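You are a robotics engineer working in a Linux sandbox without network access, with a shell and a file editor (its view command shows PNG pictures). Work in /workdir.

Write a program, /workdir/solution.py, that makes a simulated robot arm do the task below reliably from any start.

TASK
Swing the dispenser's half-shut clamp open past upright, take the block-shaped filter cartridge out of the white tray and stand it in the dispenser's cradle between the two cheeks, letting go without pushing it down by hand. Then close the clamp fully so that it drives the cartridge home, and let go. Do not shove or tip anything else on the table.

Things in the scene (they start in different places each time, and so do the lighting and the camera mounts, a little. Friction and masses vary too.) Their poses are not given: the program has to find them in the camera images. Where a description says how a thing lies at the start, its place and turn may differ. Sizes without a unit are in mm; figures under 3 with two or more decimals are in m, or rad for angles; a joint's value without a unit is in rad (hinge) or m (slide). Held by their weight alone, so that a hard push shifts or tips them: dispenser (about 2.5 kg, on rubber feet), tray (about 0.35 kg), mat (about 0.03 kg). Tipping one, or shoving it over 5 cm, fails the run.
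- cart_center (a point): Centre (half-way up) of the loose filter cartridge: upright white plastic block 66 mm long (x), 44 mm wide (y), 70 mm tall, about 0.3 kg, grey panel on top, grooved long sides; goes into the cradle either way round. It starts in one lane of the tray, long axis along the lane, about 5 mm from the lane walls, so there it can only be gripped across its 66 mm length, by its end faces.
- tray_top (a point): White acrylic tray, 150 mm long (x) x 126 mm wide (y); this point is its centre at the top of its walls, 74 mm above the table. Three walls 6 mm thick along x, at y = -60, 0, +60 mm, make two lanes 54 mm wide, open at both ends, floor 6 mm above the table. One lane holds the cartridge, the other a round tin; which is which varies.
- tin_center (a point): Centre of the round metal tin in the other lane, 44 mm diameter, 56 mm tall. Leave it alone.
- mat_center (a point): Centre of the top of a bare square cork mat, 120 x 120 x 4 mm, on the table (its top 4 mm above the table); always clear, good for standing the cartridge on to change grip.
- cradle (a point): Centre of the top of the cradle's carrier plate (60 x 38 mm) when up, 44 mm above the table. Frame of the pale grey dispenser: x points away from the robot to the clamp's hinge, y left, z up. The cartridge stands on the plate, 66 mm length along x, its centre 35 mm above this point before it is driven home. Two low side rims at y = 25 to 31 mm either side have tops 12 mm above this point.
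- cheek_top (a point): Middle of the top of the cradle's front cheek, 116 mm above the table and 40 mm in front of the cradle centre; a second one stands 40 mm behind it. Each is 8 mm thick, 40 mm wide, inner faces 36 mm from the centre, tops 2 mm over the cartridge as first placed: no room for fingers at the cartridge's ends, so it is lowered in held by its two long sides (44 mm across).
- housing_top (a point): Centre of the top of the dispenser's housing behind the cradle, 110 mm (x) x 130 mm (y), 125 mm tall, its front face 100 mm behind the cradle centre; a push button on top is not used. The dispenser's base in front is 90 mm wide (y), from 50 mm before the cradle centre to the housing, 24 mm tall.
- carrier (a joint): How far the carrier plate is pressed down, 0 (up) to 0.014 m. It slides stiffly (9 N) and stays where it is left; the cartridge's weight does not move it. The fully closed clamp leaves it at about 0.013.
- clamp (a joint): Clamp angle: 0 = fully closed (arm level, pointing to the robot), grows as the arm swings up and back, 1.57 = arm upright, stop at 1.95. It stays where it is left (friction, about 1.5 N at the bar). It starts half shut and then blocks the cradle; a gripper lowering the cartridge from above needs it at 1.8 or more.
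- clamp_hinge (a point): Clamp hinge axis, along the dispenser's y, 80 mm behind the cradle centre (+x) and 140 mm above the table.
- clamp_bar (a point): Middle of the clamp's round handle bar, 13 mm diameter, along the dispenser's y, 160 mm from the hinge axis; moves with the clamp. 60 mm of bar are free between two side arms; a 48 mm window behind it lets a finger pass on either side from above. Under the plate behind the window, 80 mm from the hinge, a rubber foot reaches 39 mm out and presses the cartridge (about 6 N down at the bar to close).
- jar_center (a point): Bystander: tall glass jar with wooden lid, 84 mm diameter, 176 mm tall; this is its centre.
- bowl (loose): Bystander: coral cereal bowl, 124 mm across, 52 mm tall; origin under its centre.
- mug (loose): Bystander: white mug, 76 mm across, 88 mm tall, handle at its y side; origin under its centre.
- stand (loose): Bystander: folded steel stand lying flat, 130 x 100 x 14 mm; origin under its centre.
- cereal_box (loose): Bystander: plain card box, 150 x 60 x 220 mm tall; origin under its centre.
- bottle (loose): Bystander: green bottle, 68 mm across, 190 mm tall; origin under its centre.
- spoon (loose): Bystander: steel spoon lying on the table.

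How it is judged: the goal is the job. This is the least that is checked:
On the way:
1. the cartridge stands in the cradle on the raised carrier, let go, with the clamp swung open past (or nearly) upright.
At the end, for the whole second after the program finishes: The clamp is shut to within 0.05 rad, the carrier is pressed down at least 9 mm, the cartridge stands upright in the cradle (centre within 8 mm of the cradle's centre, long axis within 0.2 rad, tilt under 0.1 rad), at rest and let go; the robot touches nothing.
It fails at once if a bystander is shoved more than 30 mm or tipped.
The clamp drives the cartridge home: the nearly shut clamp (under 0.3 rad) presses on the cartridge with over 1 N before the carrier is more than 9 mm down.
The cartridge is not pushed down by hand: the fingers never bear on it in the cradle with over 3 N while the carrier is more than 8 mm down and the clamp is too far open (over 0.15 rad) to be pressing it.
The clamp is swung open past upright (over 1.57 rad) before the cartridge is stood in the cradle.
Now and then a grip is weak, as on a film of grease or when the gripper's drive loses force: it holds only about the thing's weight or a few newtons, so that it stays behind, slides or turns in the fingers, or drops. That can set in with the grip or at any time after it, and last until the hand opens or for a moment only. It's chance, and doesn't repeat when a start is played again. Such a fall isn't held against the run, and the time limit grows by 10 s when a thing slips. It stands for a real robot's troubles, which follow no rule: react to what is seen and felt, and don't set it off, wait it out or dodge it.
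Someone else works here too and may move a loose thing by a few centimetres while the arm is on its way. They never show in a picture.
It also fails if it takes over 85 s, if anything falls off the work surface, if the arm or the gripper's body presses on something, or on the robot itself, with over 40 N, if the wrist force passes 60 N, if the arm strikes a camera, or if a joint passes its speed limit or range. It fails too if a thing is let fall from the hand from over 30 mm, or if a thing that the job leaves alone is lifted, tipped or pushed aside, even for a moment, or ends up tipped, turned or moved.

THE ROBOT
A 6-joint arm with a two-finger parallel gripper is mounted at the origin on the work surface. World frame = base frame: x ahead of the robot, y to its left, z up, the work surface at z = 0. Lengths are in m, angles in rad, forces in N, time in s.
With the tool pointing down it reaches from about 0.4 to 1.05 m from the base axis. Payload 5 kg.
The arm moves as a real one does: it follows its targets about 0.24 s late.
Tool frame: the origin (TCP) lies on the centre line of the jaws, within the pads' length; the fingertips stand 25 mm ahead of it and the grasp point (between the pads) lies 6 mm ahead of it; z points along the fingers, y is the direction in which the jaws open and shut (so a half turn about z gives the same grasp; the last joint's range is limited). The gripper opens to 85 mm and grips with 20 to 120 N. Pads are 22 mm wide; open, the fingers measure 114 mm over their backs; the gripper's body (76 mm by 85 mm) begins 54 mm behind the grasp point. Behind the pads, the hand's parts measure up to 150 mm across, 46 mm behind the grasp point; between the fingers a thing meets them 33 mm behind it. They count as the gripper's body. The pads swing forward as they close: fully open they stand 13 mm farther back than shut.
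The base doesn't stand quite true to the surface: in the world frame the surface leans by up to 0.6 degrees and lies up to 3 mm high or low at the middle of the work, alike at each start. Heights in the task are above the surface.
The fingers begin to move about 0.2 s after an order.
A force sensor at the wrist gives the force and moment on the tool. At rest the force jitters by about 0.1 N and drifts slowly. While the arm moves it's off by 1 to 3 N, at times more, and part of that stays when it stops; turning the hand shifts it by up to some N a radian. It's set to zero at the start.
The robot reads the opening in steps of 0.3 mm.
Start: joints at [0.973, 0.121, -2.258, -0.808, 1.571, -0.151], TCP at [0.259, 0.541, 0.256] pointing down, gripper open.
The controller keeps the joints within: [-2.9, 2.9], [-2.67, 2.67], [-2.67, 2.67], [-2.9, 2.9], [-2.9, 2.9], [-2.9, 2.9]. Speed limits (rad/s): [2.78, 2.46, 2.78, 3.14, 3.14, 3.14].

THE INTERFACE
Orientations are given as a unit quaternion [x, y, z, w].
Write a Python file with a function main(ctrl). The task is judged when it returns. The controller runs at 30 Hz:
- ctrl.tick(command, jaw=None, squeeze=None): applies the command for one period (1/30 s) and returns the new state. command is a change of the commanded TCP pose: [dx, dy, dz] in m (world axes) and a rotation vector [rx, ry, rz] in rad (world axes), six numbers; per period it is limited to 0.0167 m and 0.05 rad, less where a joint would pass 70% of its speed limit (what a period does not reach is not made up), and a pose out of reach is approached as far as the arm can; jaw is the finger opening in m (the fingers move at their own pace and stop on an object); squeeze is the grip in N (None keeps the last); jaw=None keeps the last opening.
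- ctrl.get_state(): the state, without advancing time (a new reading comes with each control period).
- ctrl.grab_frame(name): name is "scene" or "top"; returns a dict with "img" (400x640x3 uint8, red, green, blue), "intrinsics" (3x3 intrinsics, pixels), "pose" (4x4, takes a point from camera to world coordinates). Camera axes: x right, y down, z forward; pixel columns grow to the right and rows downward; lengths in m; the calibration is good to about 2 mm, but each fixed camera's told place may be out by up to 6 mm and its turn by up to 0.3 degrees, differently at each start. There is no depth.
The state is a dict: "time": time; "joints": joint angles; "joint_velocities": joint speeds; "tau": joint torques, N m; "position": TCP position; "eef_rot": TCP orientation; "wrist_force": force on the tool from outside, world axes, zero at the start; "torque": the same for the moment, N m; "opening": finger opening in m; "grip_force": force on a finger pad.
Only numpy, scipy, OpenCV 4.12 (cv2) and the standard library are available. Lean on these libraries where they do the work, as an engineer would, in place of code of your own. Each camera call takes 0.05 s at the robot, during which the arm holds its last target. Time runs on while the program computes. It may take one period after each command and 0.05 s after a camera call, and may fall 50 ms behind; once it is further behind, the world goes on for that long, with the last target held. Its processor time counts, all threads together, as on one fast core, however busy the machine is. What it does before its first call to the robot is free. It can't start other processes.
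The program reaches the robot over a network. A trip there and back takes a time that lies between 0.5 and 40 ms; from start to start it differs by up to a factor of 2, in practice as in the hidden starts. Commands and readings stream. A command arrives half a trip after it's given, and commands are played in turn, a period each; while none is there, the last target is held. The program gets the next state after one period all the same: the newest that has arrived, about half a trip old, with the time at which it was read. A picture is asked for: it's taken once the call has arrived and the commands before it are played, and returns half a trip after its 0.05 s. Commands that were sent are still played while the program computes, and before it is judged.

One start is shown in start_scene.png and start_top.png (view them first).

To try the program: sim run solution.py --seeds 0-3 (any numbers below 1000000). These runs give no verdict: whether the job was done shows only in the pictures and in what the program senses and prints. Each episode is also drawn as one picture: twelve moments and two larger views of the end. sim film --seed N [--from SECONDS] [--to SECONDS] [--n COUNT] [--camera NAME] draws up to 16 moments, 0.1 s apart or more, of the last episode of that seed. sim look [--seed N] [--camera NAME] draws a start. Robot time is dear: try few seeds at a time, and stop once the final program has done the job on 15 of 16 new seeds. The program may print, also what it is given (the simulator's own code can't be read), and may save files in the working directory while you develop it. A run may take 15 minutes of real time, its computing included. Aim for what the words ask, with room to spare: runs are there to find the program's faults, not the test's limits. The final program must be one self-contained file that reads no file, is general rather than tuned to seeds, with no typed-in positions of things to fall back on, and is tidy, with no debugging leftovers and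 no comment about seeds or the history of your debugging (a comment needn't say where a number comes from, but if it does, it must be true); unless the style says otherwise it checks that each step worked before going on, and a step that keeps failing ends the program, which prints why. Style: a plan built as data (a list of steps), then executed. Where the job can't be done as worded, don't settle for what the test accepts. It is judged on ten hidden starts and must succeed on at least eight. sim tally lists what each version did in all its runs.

View /workdir/start_scene.png

View /workdir/start_top.png

```bash
cd /workdir; ls -la; sim --help; nproc; python3 -c "import numpy,scipy,cv2;print(numpy.__version__,scipy.__version__,cv2.__version__)"; python3 -c "import matplotlib"
```

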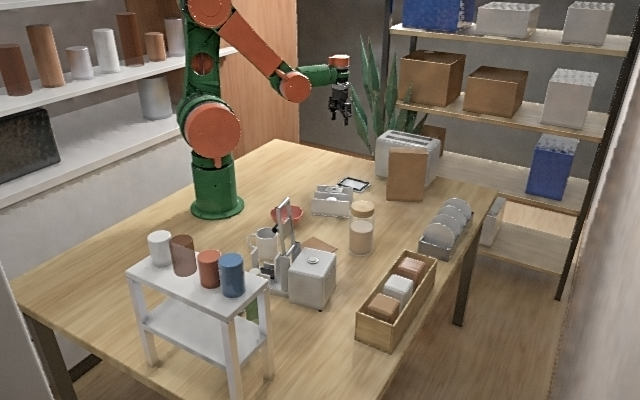

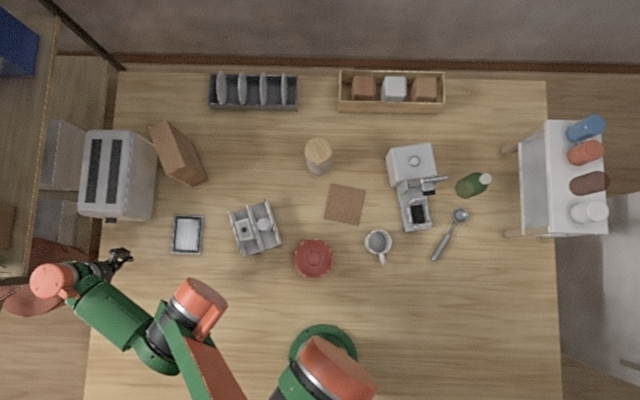

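```text
total 732
drwxr-xr-x  3 agent agent   4096 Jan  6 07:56 .
drwxr-xr-x 23 root  root    4096 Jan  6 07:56 ..
drwxr-xr-x  2 agent agent   4096 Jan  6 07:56 pics
-rw-r--r--  1 agent agent 372677 Jan  1  1970 start_scene.png
-rw-r--r--  1 agent agent 362091 Jan  1  1970 start_top.png
usage: sim [-h] {run,look,film,tally} ...

positional arguments:
  {run,look,film,tally}

options:
  -h, --help            show this help message and exit
4
2.3.5 1.16.1 4.12.0
Traceback (most recent call last):
  File "<string>", line 1, in <module>
    import matplotlib
ModuleNotFoundError: No module named 'matplotlib'
```

```bash
cd /workdir; for c in run look film tally; do sim $c --help; done; ls pics; python3 -c "
import cv2
for n,(x0,y0,x1,y1) in dict(top=(200,120,500,290),scene=(230,160,400,320)).items():
    i=cv2.imread(f'start_{n}.png'); cv2.imwrite(f'z_{n}.png',cv2.resize(i[y0:y1,x0:x1],None,fx=5,fy=5,interpolation=cv2.INTER_CUBIC))
"
```

View /workdir/z_top.png

View /workdir/z_scene.png

```text
usage: sim run [-h] [--seeds SEEDS] [--film] program

positional arguments:
  program

options:
  -h, --help     show this help message and exit
  --seeds SEEDS
  --film
usage: sim look [-h] [--seed SEED] [--camera CAMERA]

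options:
  -h, --help       show this help message and exit
  --seed SEED
  --camera CAMERA
usage: sim film [-h] [--seed SEED] [--from START] [--to STOP] [--n N]
                [--camera CAMERA]

options:
  -h, --help       show this help message and exit
  --seed SEED
  --from START
  --to STOP
  --n N
  --camera CAMERA
usage: sim tally [-h] [program]

positional arguments:
  program

options:
  -h, --help  show this help message and exit
```

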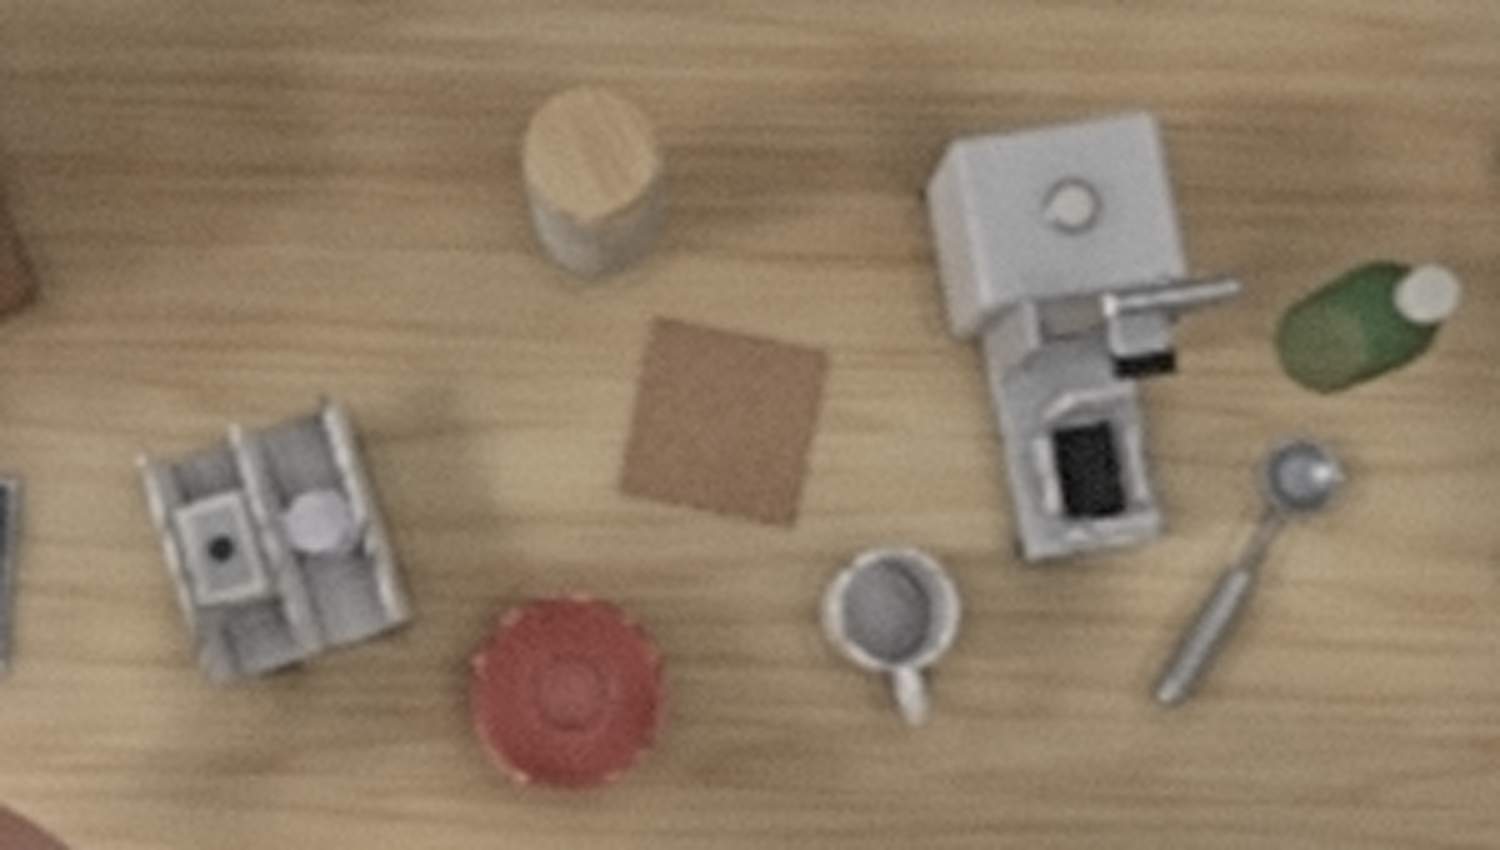

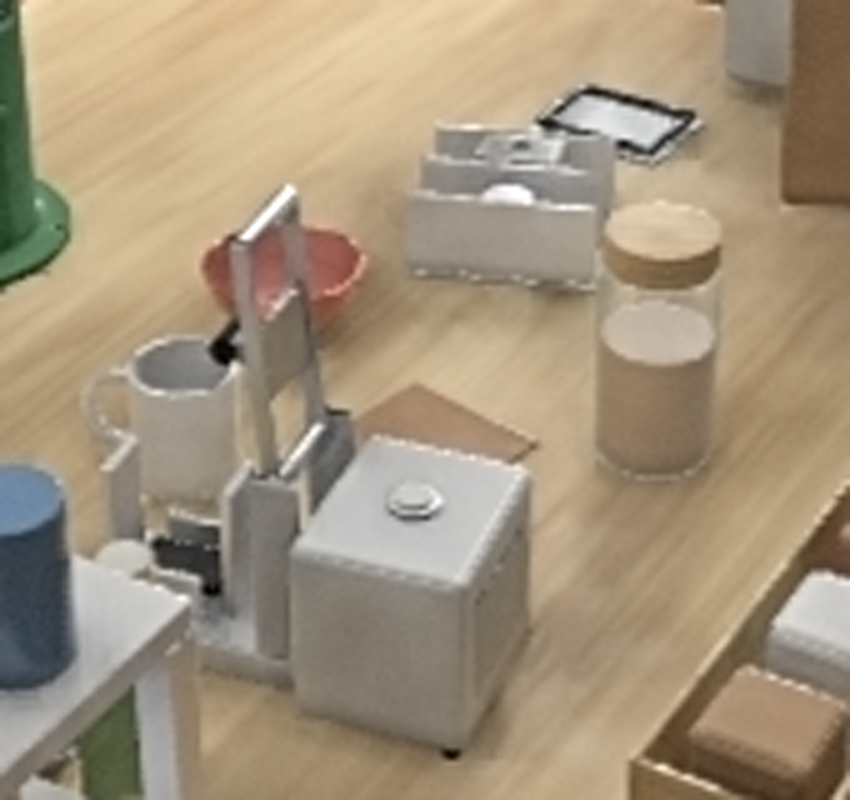

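```bash
cd /workdir; mkdir -p data; cat > cap.py <<'E'
import numpy as np, pickle, time, os
def main(ctrl):
    s=ctrl.get_state()
    d={'state':s}
    for n in ('top','scene'):
        d[n]=[ctrl.grab_frame(n) for _ in range(4)]
    k=len(os.listdir('data'))
    pickle.dump(d,open(f'data/c{int(time.time()*1000)}_{os.getpid()}.pkl','wb'))
    np.set_printoptions(precision=4,suppress=True)
    print(s, ctrl.get_state()['time'])
    for n in ('top','scene'): print(d[n][0]['intrinsics'],d[n][0]['pose'], d[n][0].keys())
E
time sim run cap.py --seeds 0-1; ls -la data pics
```

```text
seed 0: ran (1.73 s)
  peaks (forces smoothed over 0.04 s; joint_speed as a share of its limit): {'wrist_N': 0.04, 'joint_speed': 0.0}
  printed:
    {'time': 0.0, 'joints': array([ 0.9729,  0.1213, -2.2587, -0.808 ,  1.5708, -0.1511]), 'joint_velocities': array([ 0.0006, -0.0005, -0.0013, -0.0013, -0.0008, -0.0001]), 'tau': array([ -0.1213, -40.485 ,  31.775 ,  -8.3719,  -0.0082,   0.0091]), 'position': array([0.2591, 0.5408, 0.2557]), 'eef_rot': array([ 0.8462,  0.5329, -0.0005,  0.0002]), 'wrist_force': array([0., 0., 0.]), 'torque': array([-0.    , -0.0006,  0.0003]), 'grip_force': 0.0, 'opening': 0.085324} 0.4333
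    [[401.6258   0.     322.9505]
     [  0.     401.6258 196.5133]
     [  0.       0.       1.    ]] [[-0.0073 -0.9877  0.1564  0.3262]
     [-1.      0.0066 -0.0051 -0.0099]
     [ 0.004  -0.1564 -0.9877  1.3136]
     [ 0.      0.      0.      1.    ]] dict_keys(['img', 'intrinsics', 'pose'])
    [[480.3574   0.     324.7512]
     [  0.     480.3574 200.4198]
     [  0.       0.       1.    ]] [[ 0.8675  0.2343 -0.4388  1.2228]
     [ 0.4974 -0.4141  0.7623 -1.2661]
     [-0.003  -0.8796 -0.4758  0.9744]
     [ 0.      0.      0.      1.    ]] dict_keys(['img', 'intrinsics', 'pose'])
seed 1: ran (1.72 s)
  peaks (forces smoothed over 0.04 s; joint_speed as a share of its limit): {'wrist_N': 0.04, 'joint_speed': 0.0}
  printed:
    {'time': 0.0, 'joints': array([ 0.9729,  0.1213, -2.2587, -0.808 ,  1.5708, -0.1511]), 'joint_velocities': array([-0.0002,  0.0002, -0.0011, -0.0009,  0.0017,  0.001 ]), 'tau': array([ -0.1164, -40.5147,  31.7862,  -8.3685,   0.0169,   0.0211]), 'position': array([0.259 , 0.5408, 0.2557]), 'eef_rot': array([ 0.8462,  0.5329, -0.0005,  0.0002]), 'wrist_force': array([0., 0., 0.]), 'torque': array([0.0066, 0.0044, 0.0025]), 'grip_force': 0.0, 'opening': 0.085324} 0.425
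    [[401.6258   0.     322.9505]
     [  0.     401.6258 196.5133]
     [  0.       0.       1.    ]] [[-0.0199 -0.9861  0.165   0.3087]
     [-0.9998  0.02   -0.0014  0.0007]
     [-0.0019 -0.165  -0.9863  1.3347]
     [ 0.      0.      0.      1.    ]] dict_keys(['img', 'intrinsics', 'pose'])
    [[480.3574   0.     324.7512]
     [  0.     480.3574 200.4198]
     [  0.       0.       1.    ]] [[ 0.8692  0.2278 -0.4389  1.2255]
     [ 0.4945 -0.3931  0.7752 -1.2876]
     [ 0.004  -0.8908 -0.4543  0.9361]
     [ 0.      0.      0.      1.    ]] dict_keys(['img', 'intrinsics', 'pose'])
2 run
data:
total 12016
drwxr-xr-x 2 agent agent    4096 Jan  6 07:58 .
drwxr-xr-x 4 agent agent    4096 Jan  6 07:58 ..
-rw-r--r-- 1 agent agent 6147381 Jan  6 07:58 c1799222305482_896.pkl
-rw-r--r-- 1 agent agent 6147381 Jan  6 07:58 c1799222305549_897.pkl

pics:
total 8
drwxr-xr-x 2 agent agent 4096 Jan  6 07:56 .
drwxr-xr-x 4 agent agent 4096 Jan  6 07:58 ..

real	0m3.653s
user	0m0.028s
sys	0m0.004s
```

```bash
cd /workdir; sim run cap.py --seeds 2-15 | grep -c ran; ls data pics; cat > mont.py <<'E'
import pickle,glob,cv2,numpy as np
D=[pickle.load(open(f,'rb')) for f in sorted(glob.glob('data/c*.pkl'))]
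for n,(x0,y0,x1,y1) in dict(top=(130,60,560,330),scene=(150,110,500,380)).items():
    I=[np.mean([f['img'] for f in d[n]],0).astype(np.uint8)[y0:y1,x0:x1,::-1] for d in D]
    cv2.imwrite(f'm_{n}.png',np.vstack([np.hstack(I[i:i+4]) for i in range(0,16,4)]))
print(np.std([f['img'] for f in D[0]['top']],0).mean(),np.std([f['img'] for f in D[0]['scene']],0).mean())
E
python3 mont.py
```

View /workdir/m_top.png

View /workdir/m_scene.png

```text
14
data:
c1799222305482_896.pkl
c1799222305549_897.pkl
c1799222316235_1619.pkl
c1799222316247_1615.pkl
c1799222316274_1617.pkl
c1799222316345_1618.pkl
c1799222320328_3013.pkl
c1799222320551_3007.pkl
c1799222320555_3010.pkl
c1799222320778_3016.pkl
c1799222324986_4402.pkl
c1799222325000_4405.pkl
c1799222325069_4399.pkl
c1799222325314_4408.pkl
c1799222328599_5794.pkl
c1799222328775_5791.pkl

pics:
1.9369279503553514 1.2349644038958987
```

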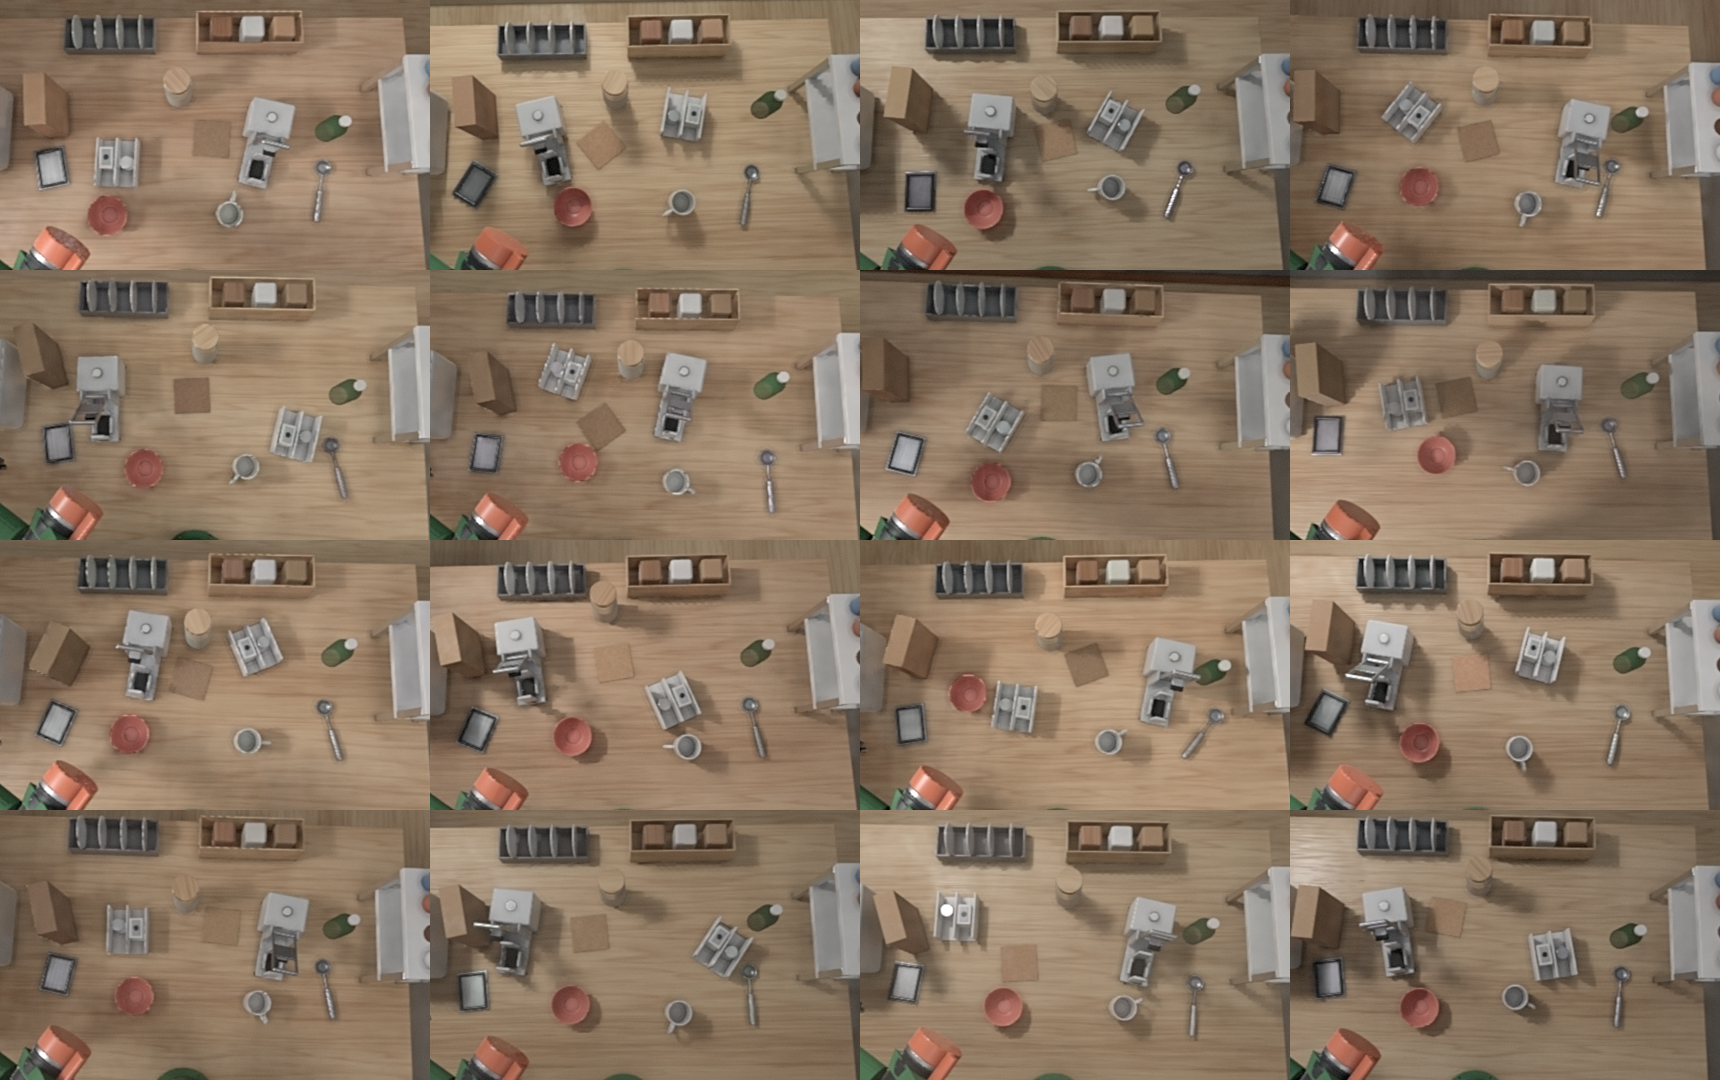

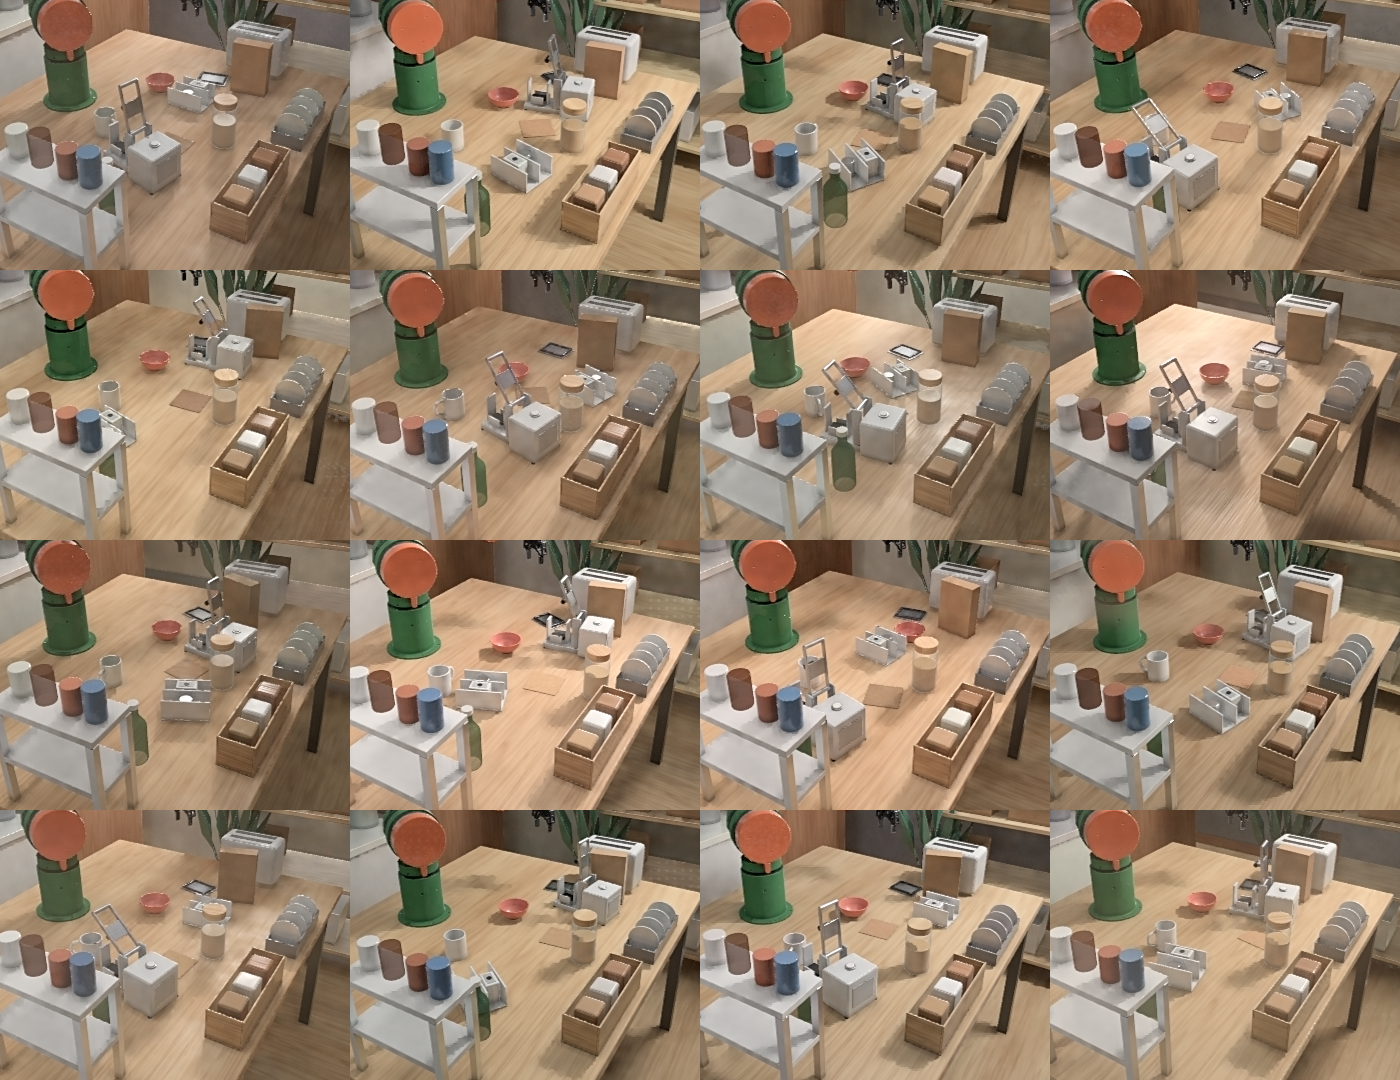

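```bash
cd /workdir; cat > z.py <<'E'
import pickle,glob,cv2,numpy as np
D=[pickle.load(open(f,'rb')) for f in sorted(glob.glob('data/c*.pkl'))]
def crop(k,n,x,y,w,h,s):
    i=np.mean([f['img'] for f in D[k][n]],0).astype(np.uint8)[y-h//2:y+h//2,x-w//2:x+w//2,::-1]
    return cv2.resize(i,None,fx=s,fy=s,interpolation=cv2.INTER_CUBIC)
a=[crop(k,'top',x+130,y+60,76,110,6) for k,x,y in[(0,265,142),(2,130,138),(8,145,115),(5,250,128)]]
b=[crop(k,'scene',x+150,y+110,90,130,5) for k,x,y in[(0,145,135),(2,195,80),(8,215,85),(5,172,135)]]
b=[cv2.resize(x,(456,660)) for x in b]
cv2.imwrite('z.png',np.vstack([np.hstack(a),np.hstack(b)]))
a=[crop(k,'top',x+130,y+60,70,70,6) for k,x,y in[(0,117,162),(2,255,120),(8,255,107),(14,96,105)]]
b=[crop(k,'scene',x+150,y+110,70,70,6) for k,x,y in[(0,190,93),(1,170,165),(8,187,155),(11,170,168)]]
cv2.imwrite('z2.png',np.vstack([np.hstack(a),np.hstack(b)]))
E
python3 z.py
```

View /workdir/z.png

View /workdir/z2.png

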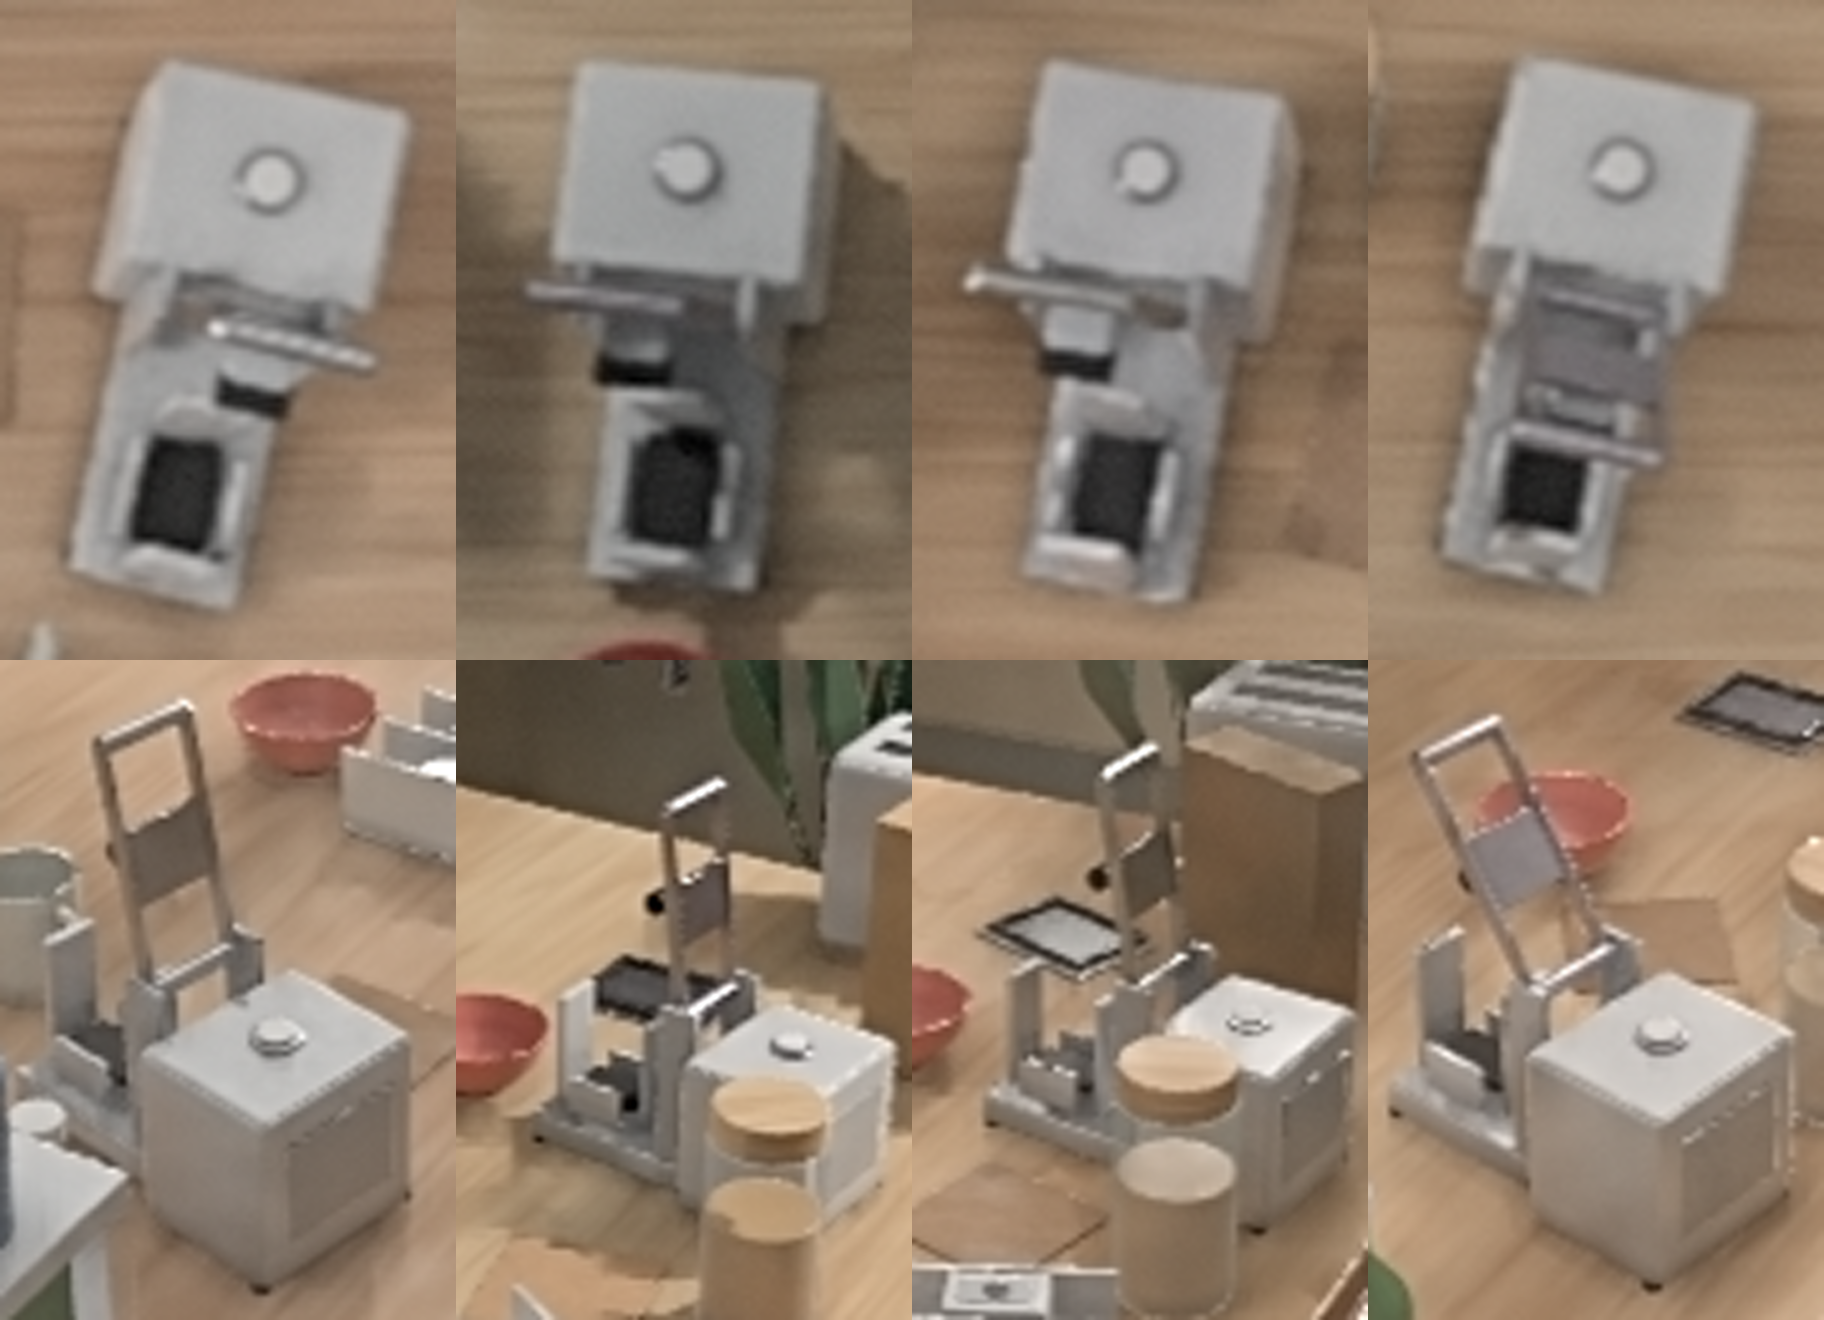

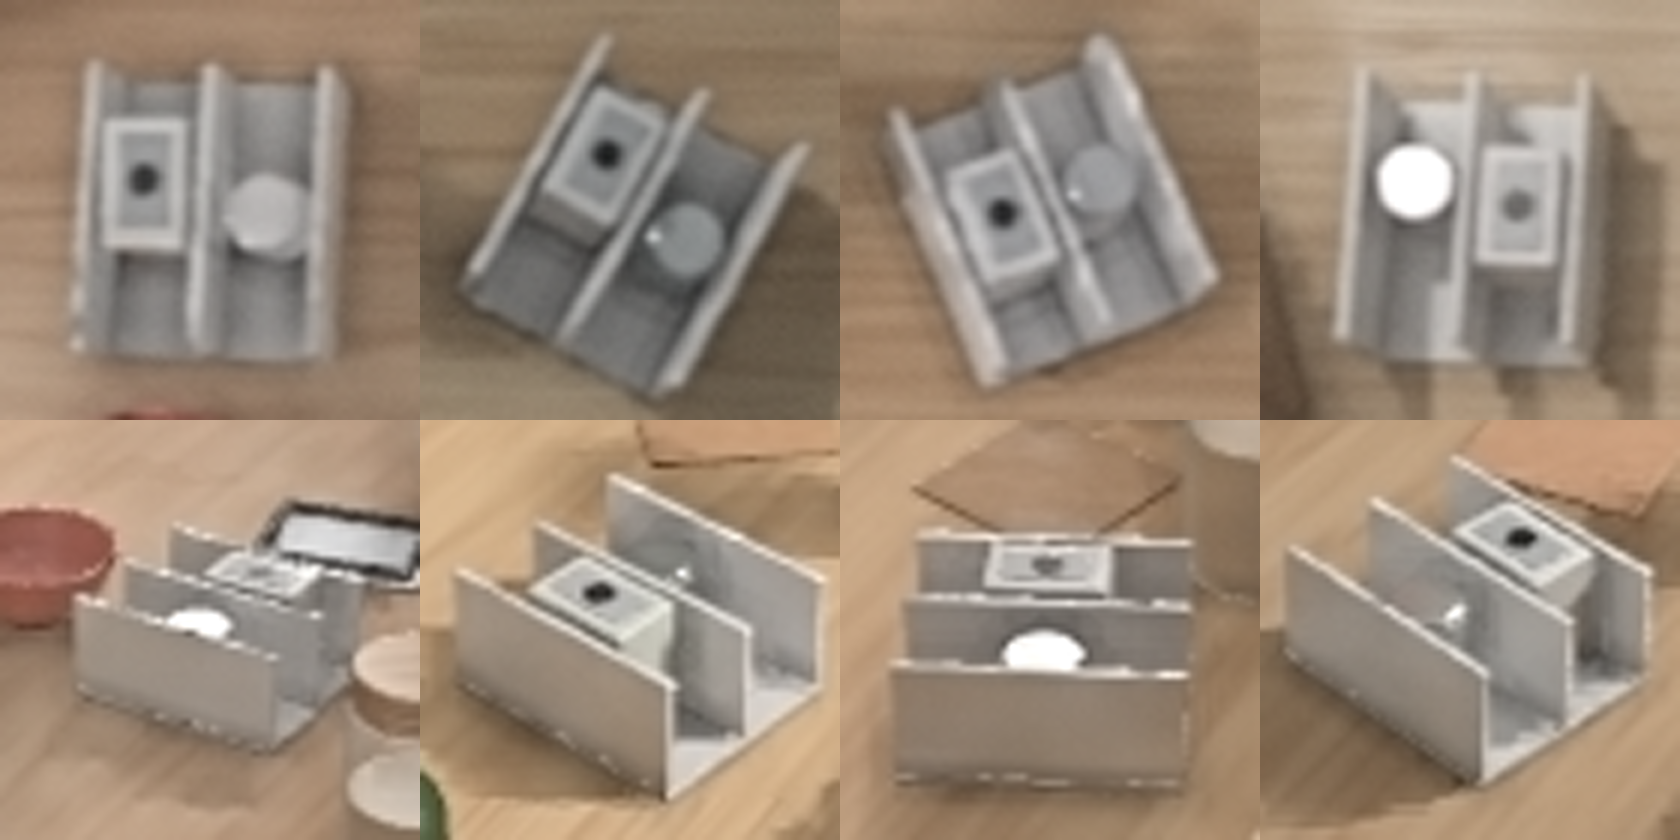

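```bash
cd /workdir; cat > per.py <<'E'
import cv2
import numpy as np
from scipy.optimize import minimize
from scipy.spatial.transform import Rotation

SURFACE = (0.0, 0.0, 0.0)
WORK_CENTRE, WORK_SIZE = (0.60, 0.0), (0.64, 1.12)
HINGE = np.array([0.080, 0.0, 0.140])
CLAMP_RADIUS = 0.160


def surface_z(xy):
    return SURFACE[0] + SURFACE[1] * xy[0] + SURFACE[2] * xy[1]


def turn(yaw):
    c, s = np.cos(yaw), np.sin(yaw)
    return np.array([[c, -s, 0.0], [s, c, 0.0], [0.0, 0.0, 1.0]])


def to_world(pose, local):
    """World points of `local` ones on a thing that stands on the table at pose (x, y, yaw)."""
    p = np.asarray(local, float) @ turn(pose[2]).T + (pose[0], pose[1], 0.0)
    p[..., 2] += surface_z((p[..., 0], p[..., 1]))
    return p


def box(x0, x1, y0, y1, z0, z1):
    return np.array([[x0, y0, z0], [x1, y1, z1]]) / 1000


def outline(x0, x1, y0, y1, z):
    c = np.array([[x0, y0, z], [x1, y0, z], [x1, y1, z], [x0, y1, z]]) / 1000
    return [(c[i], c[(i + 1) % 4]) for i in range(4)]


def line(a, b):
    return [(np.array(a) / 1000, np.array(b) / 1000)]


class View:
    def __init__(self, frames):
        rgb = np.mean([f["img"] for f in frames], axis=0, dtype=np.float32) + 8
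        self.rgb = rgb
        pose = np.asarray(frames[0]["pose"])
        self.eye = pose[:3, 3]
        self.P = np.asarray(frames[0]["intrinsics"]) @ np.linalg.inv(pose)[:3]
        r, g, b = cv2.split(np.log(rgb))
        self.light = (r + g + b) / 3
        self.warmth = r - b
        self.tint = r + b - 2 * g
        self.grey = np.clip((0.30 - np.hypot(self.warmth, self.tint)) / 0.15, 0, 1)
        self.colour = cv2.merge([self.light, 1.5 * self.warmth, 1.5 * self.tint])

    def project(self, points):
        h = points @ self.P[:, :3].T + self.P[:, 3]
        return (h[..., :2] / h[..., 2:]).astype(np.float32)

    def sample(self, image, uv):
        return cv2.remap(image, uv, None, cv2.INTER_LINEAR, borderMode=cv2.BORDER_REPLICATE)

    def plan(self, image, pose, height, size, cell):
        """The picture as a map of the level `height`: rows along the pose's x, columns along its y."""
        n = [int(s / cell / 2) for s in size]
        corners = np.array([(-1, -1), (1, -1), (1, 1), (-1, 1)]) * n
        uv = self.project(to_world(pose, np.c_[corners * cell, [height] * 4]))
        H = cv2.getPerspectiveTransform((corners + n)[:, ::-1].astype(np.float32), uv)
        return cv2.warpPerspective(image, H, (2 * n[1] + 1, 2 * n[0] + 1), borderMode=cv2.BORDER_REPLICATE,
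                                   flags=cv2.INTER_LINEAR | cv2.WARP_INVERSE_MAP)

E
cat > t1.py <<'E'
import pickle,glob
from per import *
D=[pickle.load(open(f,'rb')) for f in sorted(glob.glob('data/c*.pkl'))]
I=[];J=[]
for d in D:
    v=View(d['top'])
    I.append(v.plan(v.grey,(.6,0,0),0,WORK_SIZE,.003)[::-1,::-1]*255)
    c=v.plan(v.colour,(.6,0,0),0,WORK_SIZE,.003)[::-1,::-1]
    J.append(np.clip((c-np.median(c,(0,1)))*[300,500,800]+128,0,255))
for n,I in (('a',I),('b',J)): cv2.imwrite(f'{n}.png',np.vstack([np.hstack(I[i:i+4]) for i in range(0,16,4)]))
E
python3 t1.py
```

View /workdir/a.png

View /workdir/b.png

```text
[ WARN:0@0.578] global loadsave.cpp:1063 imwrite_ Unsupported depth image for selected encoder is fallbacked to CV_8U.
```

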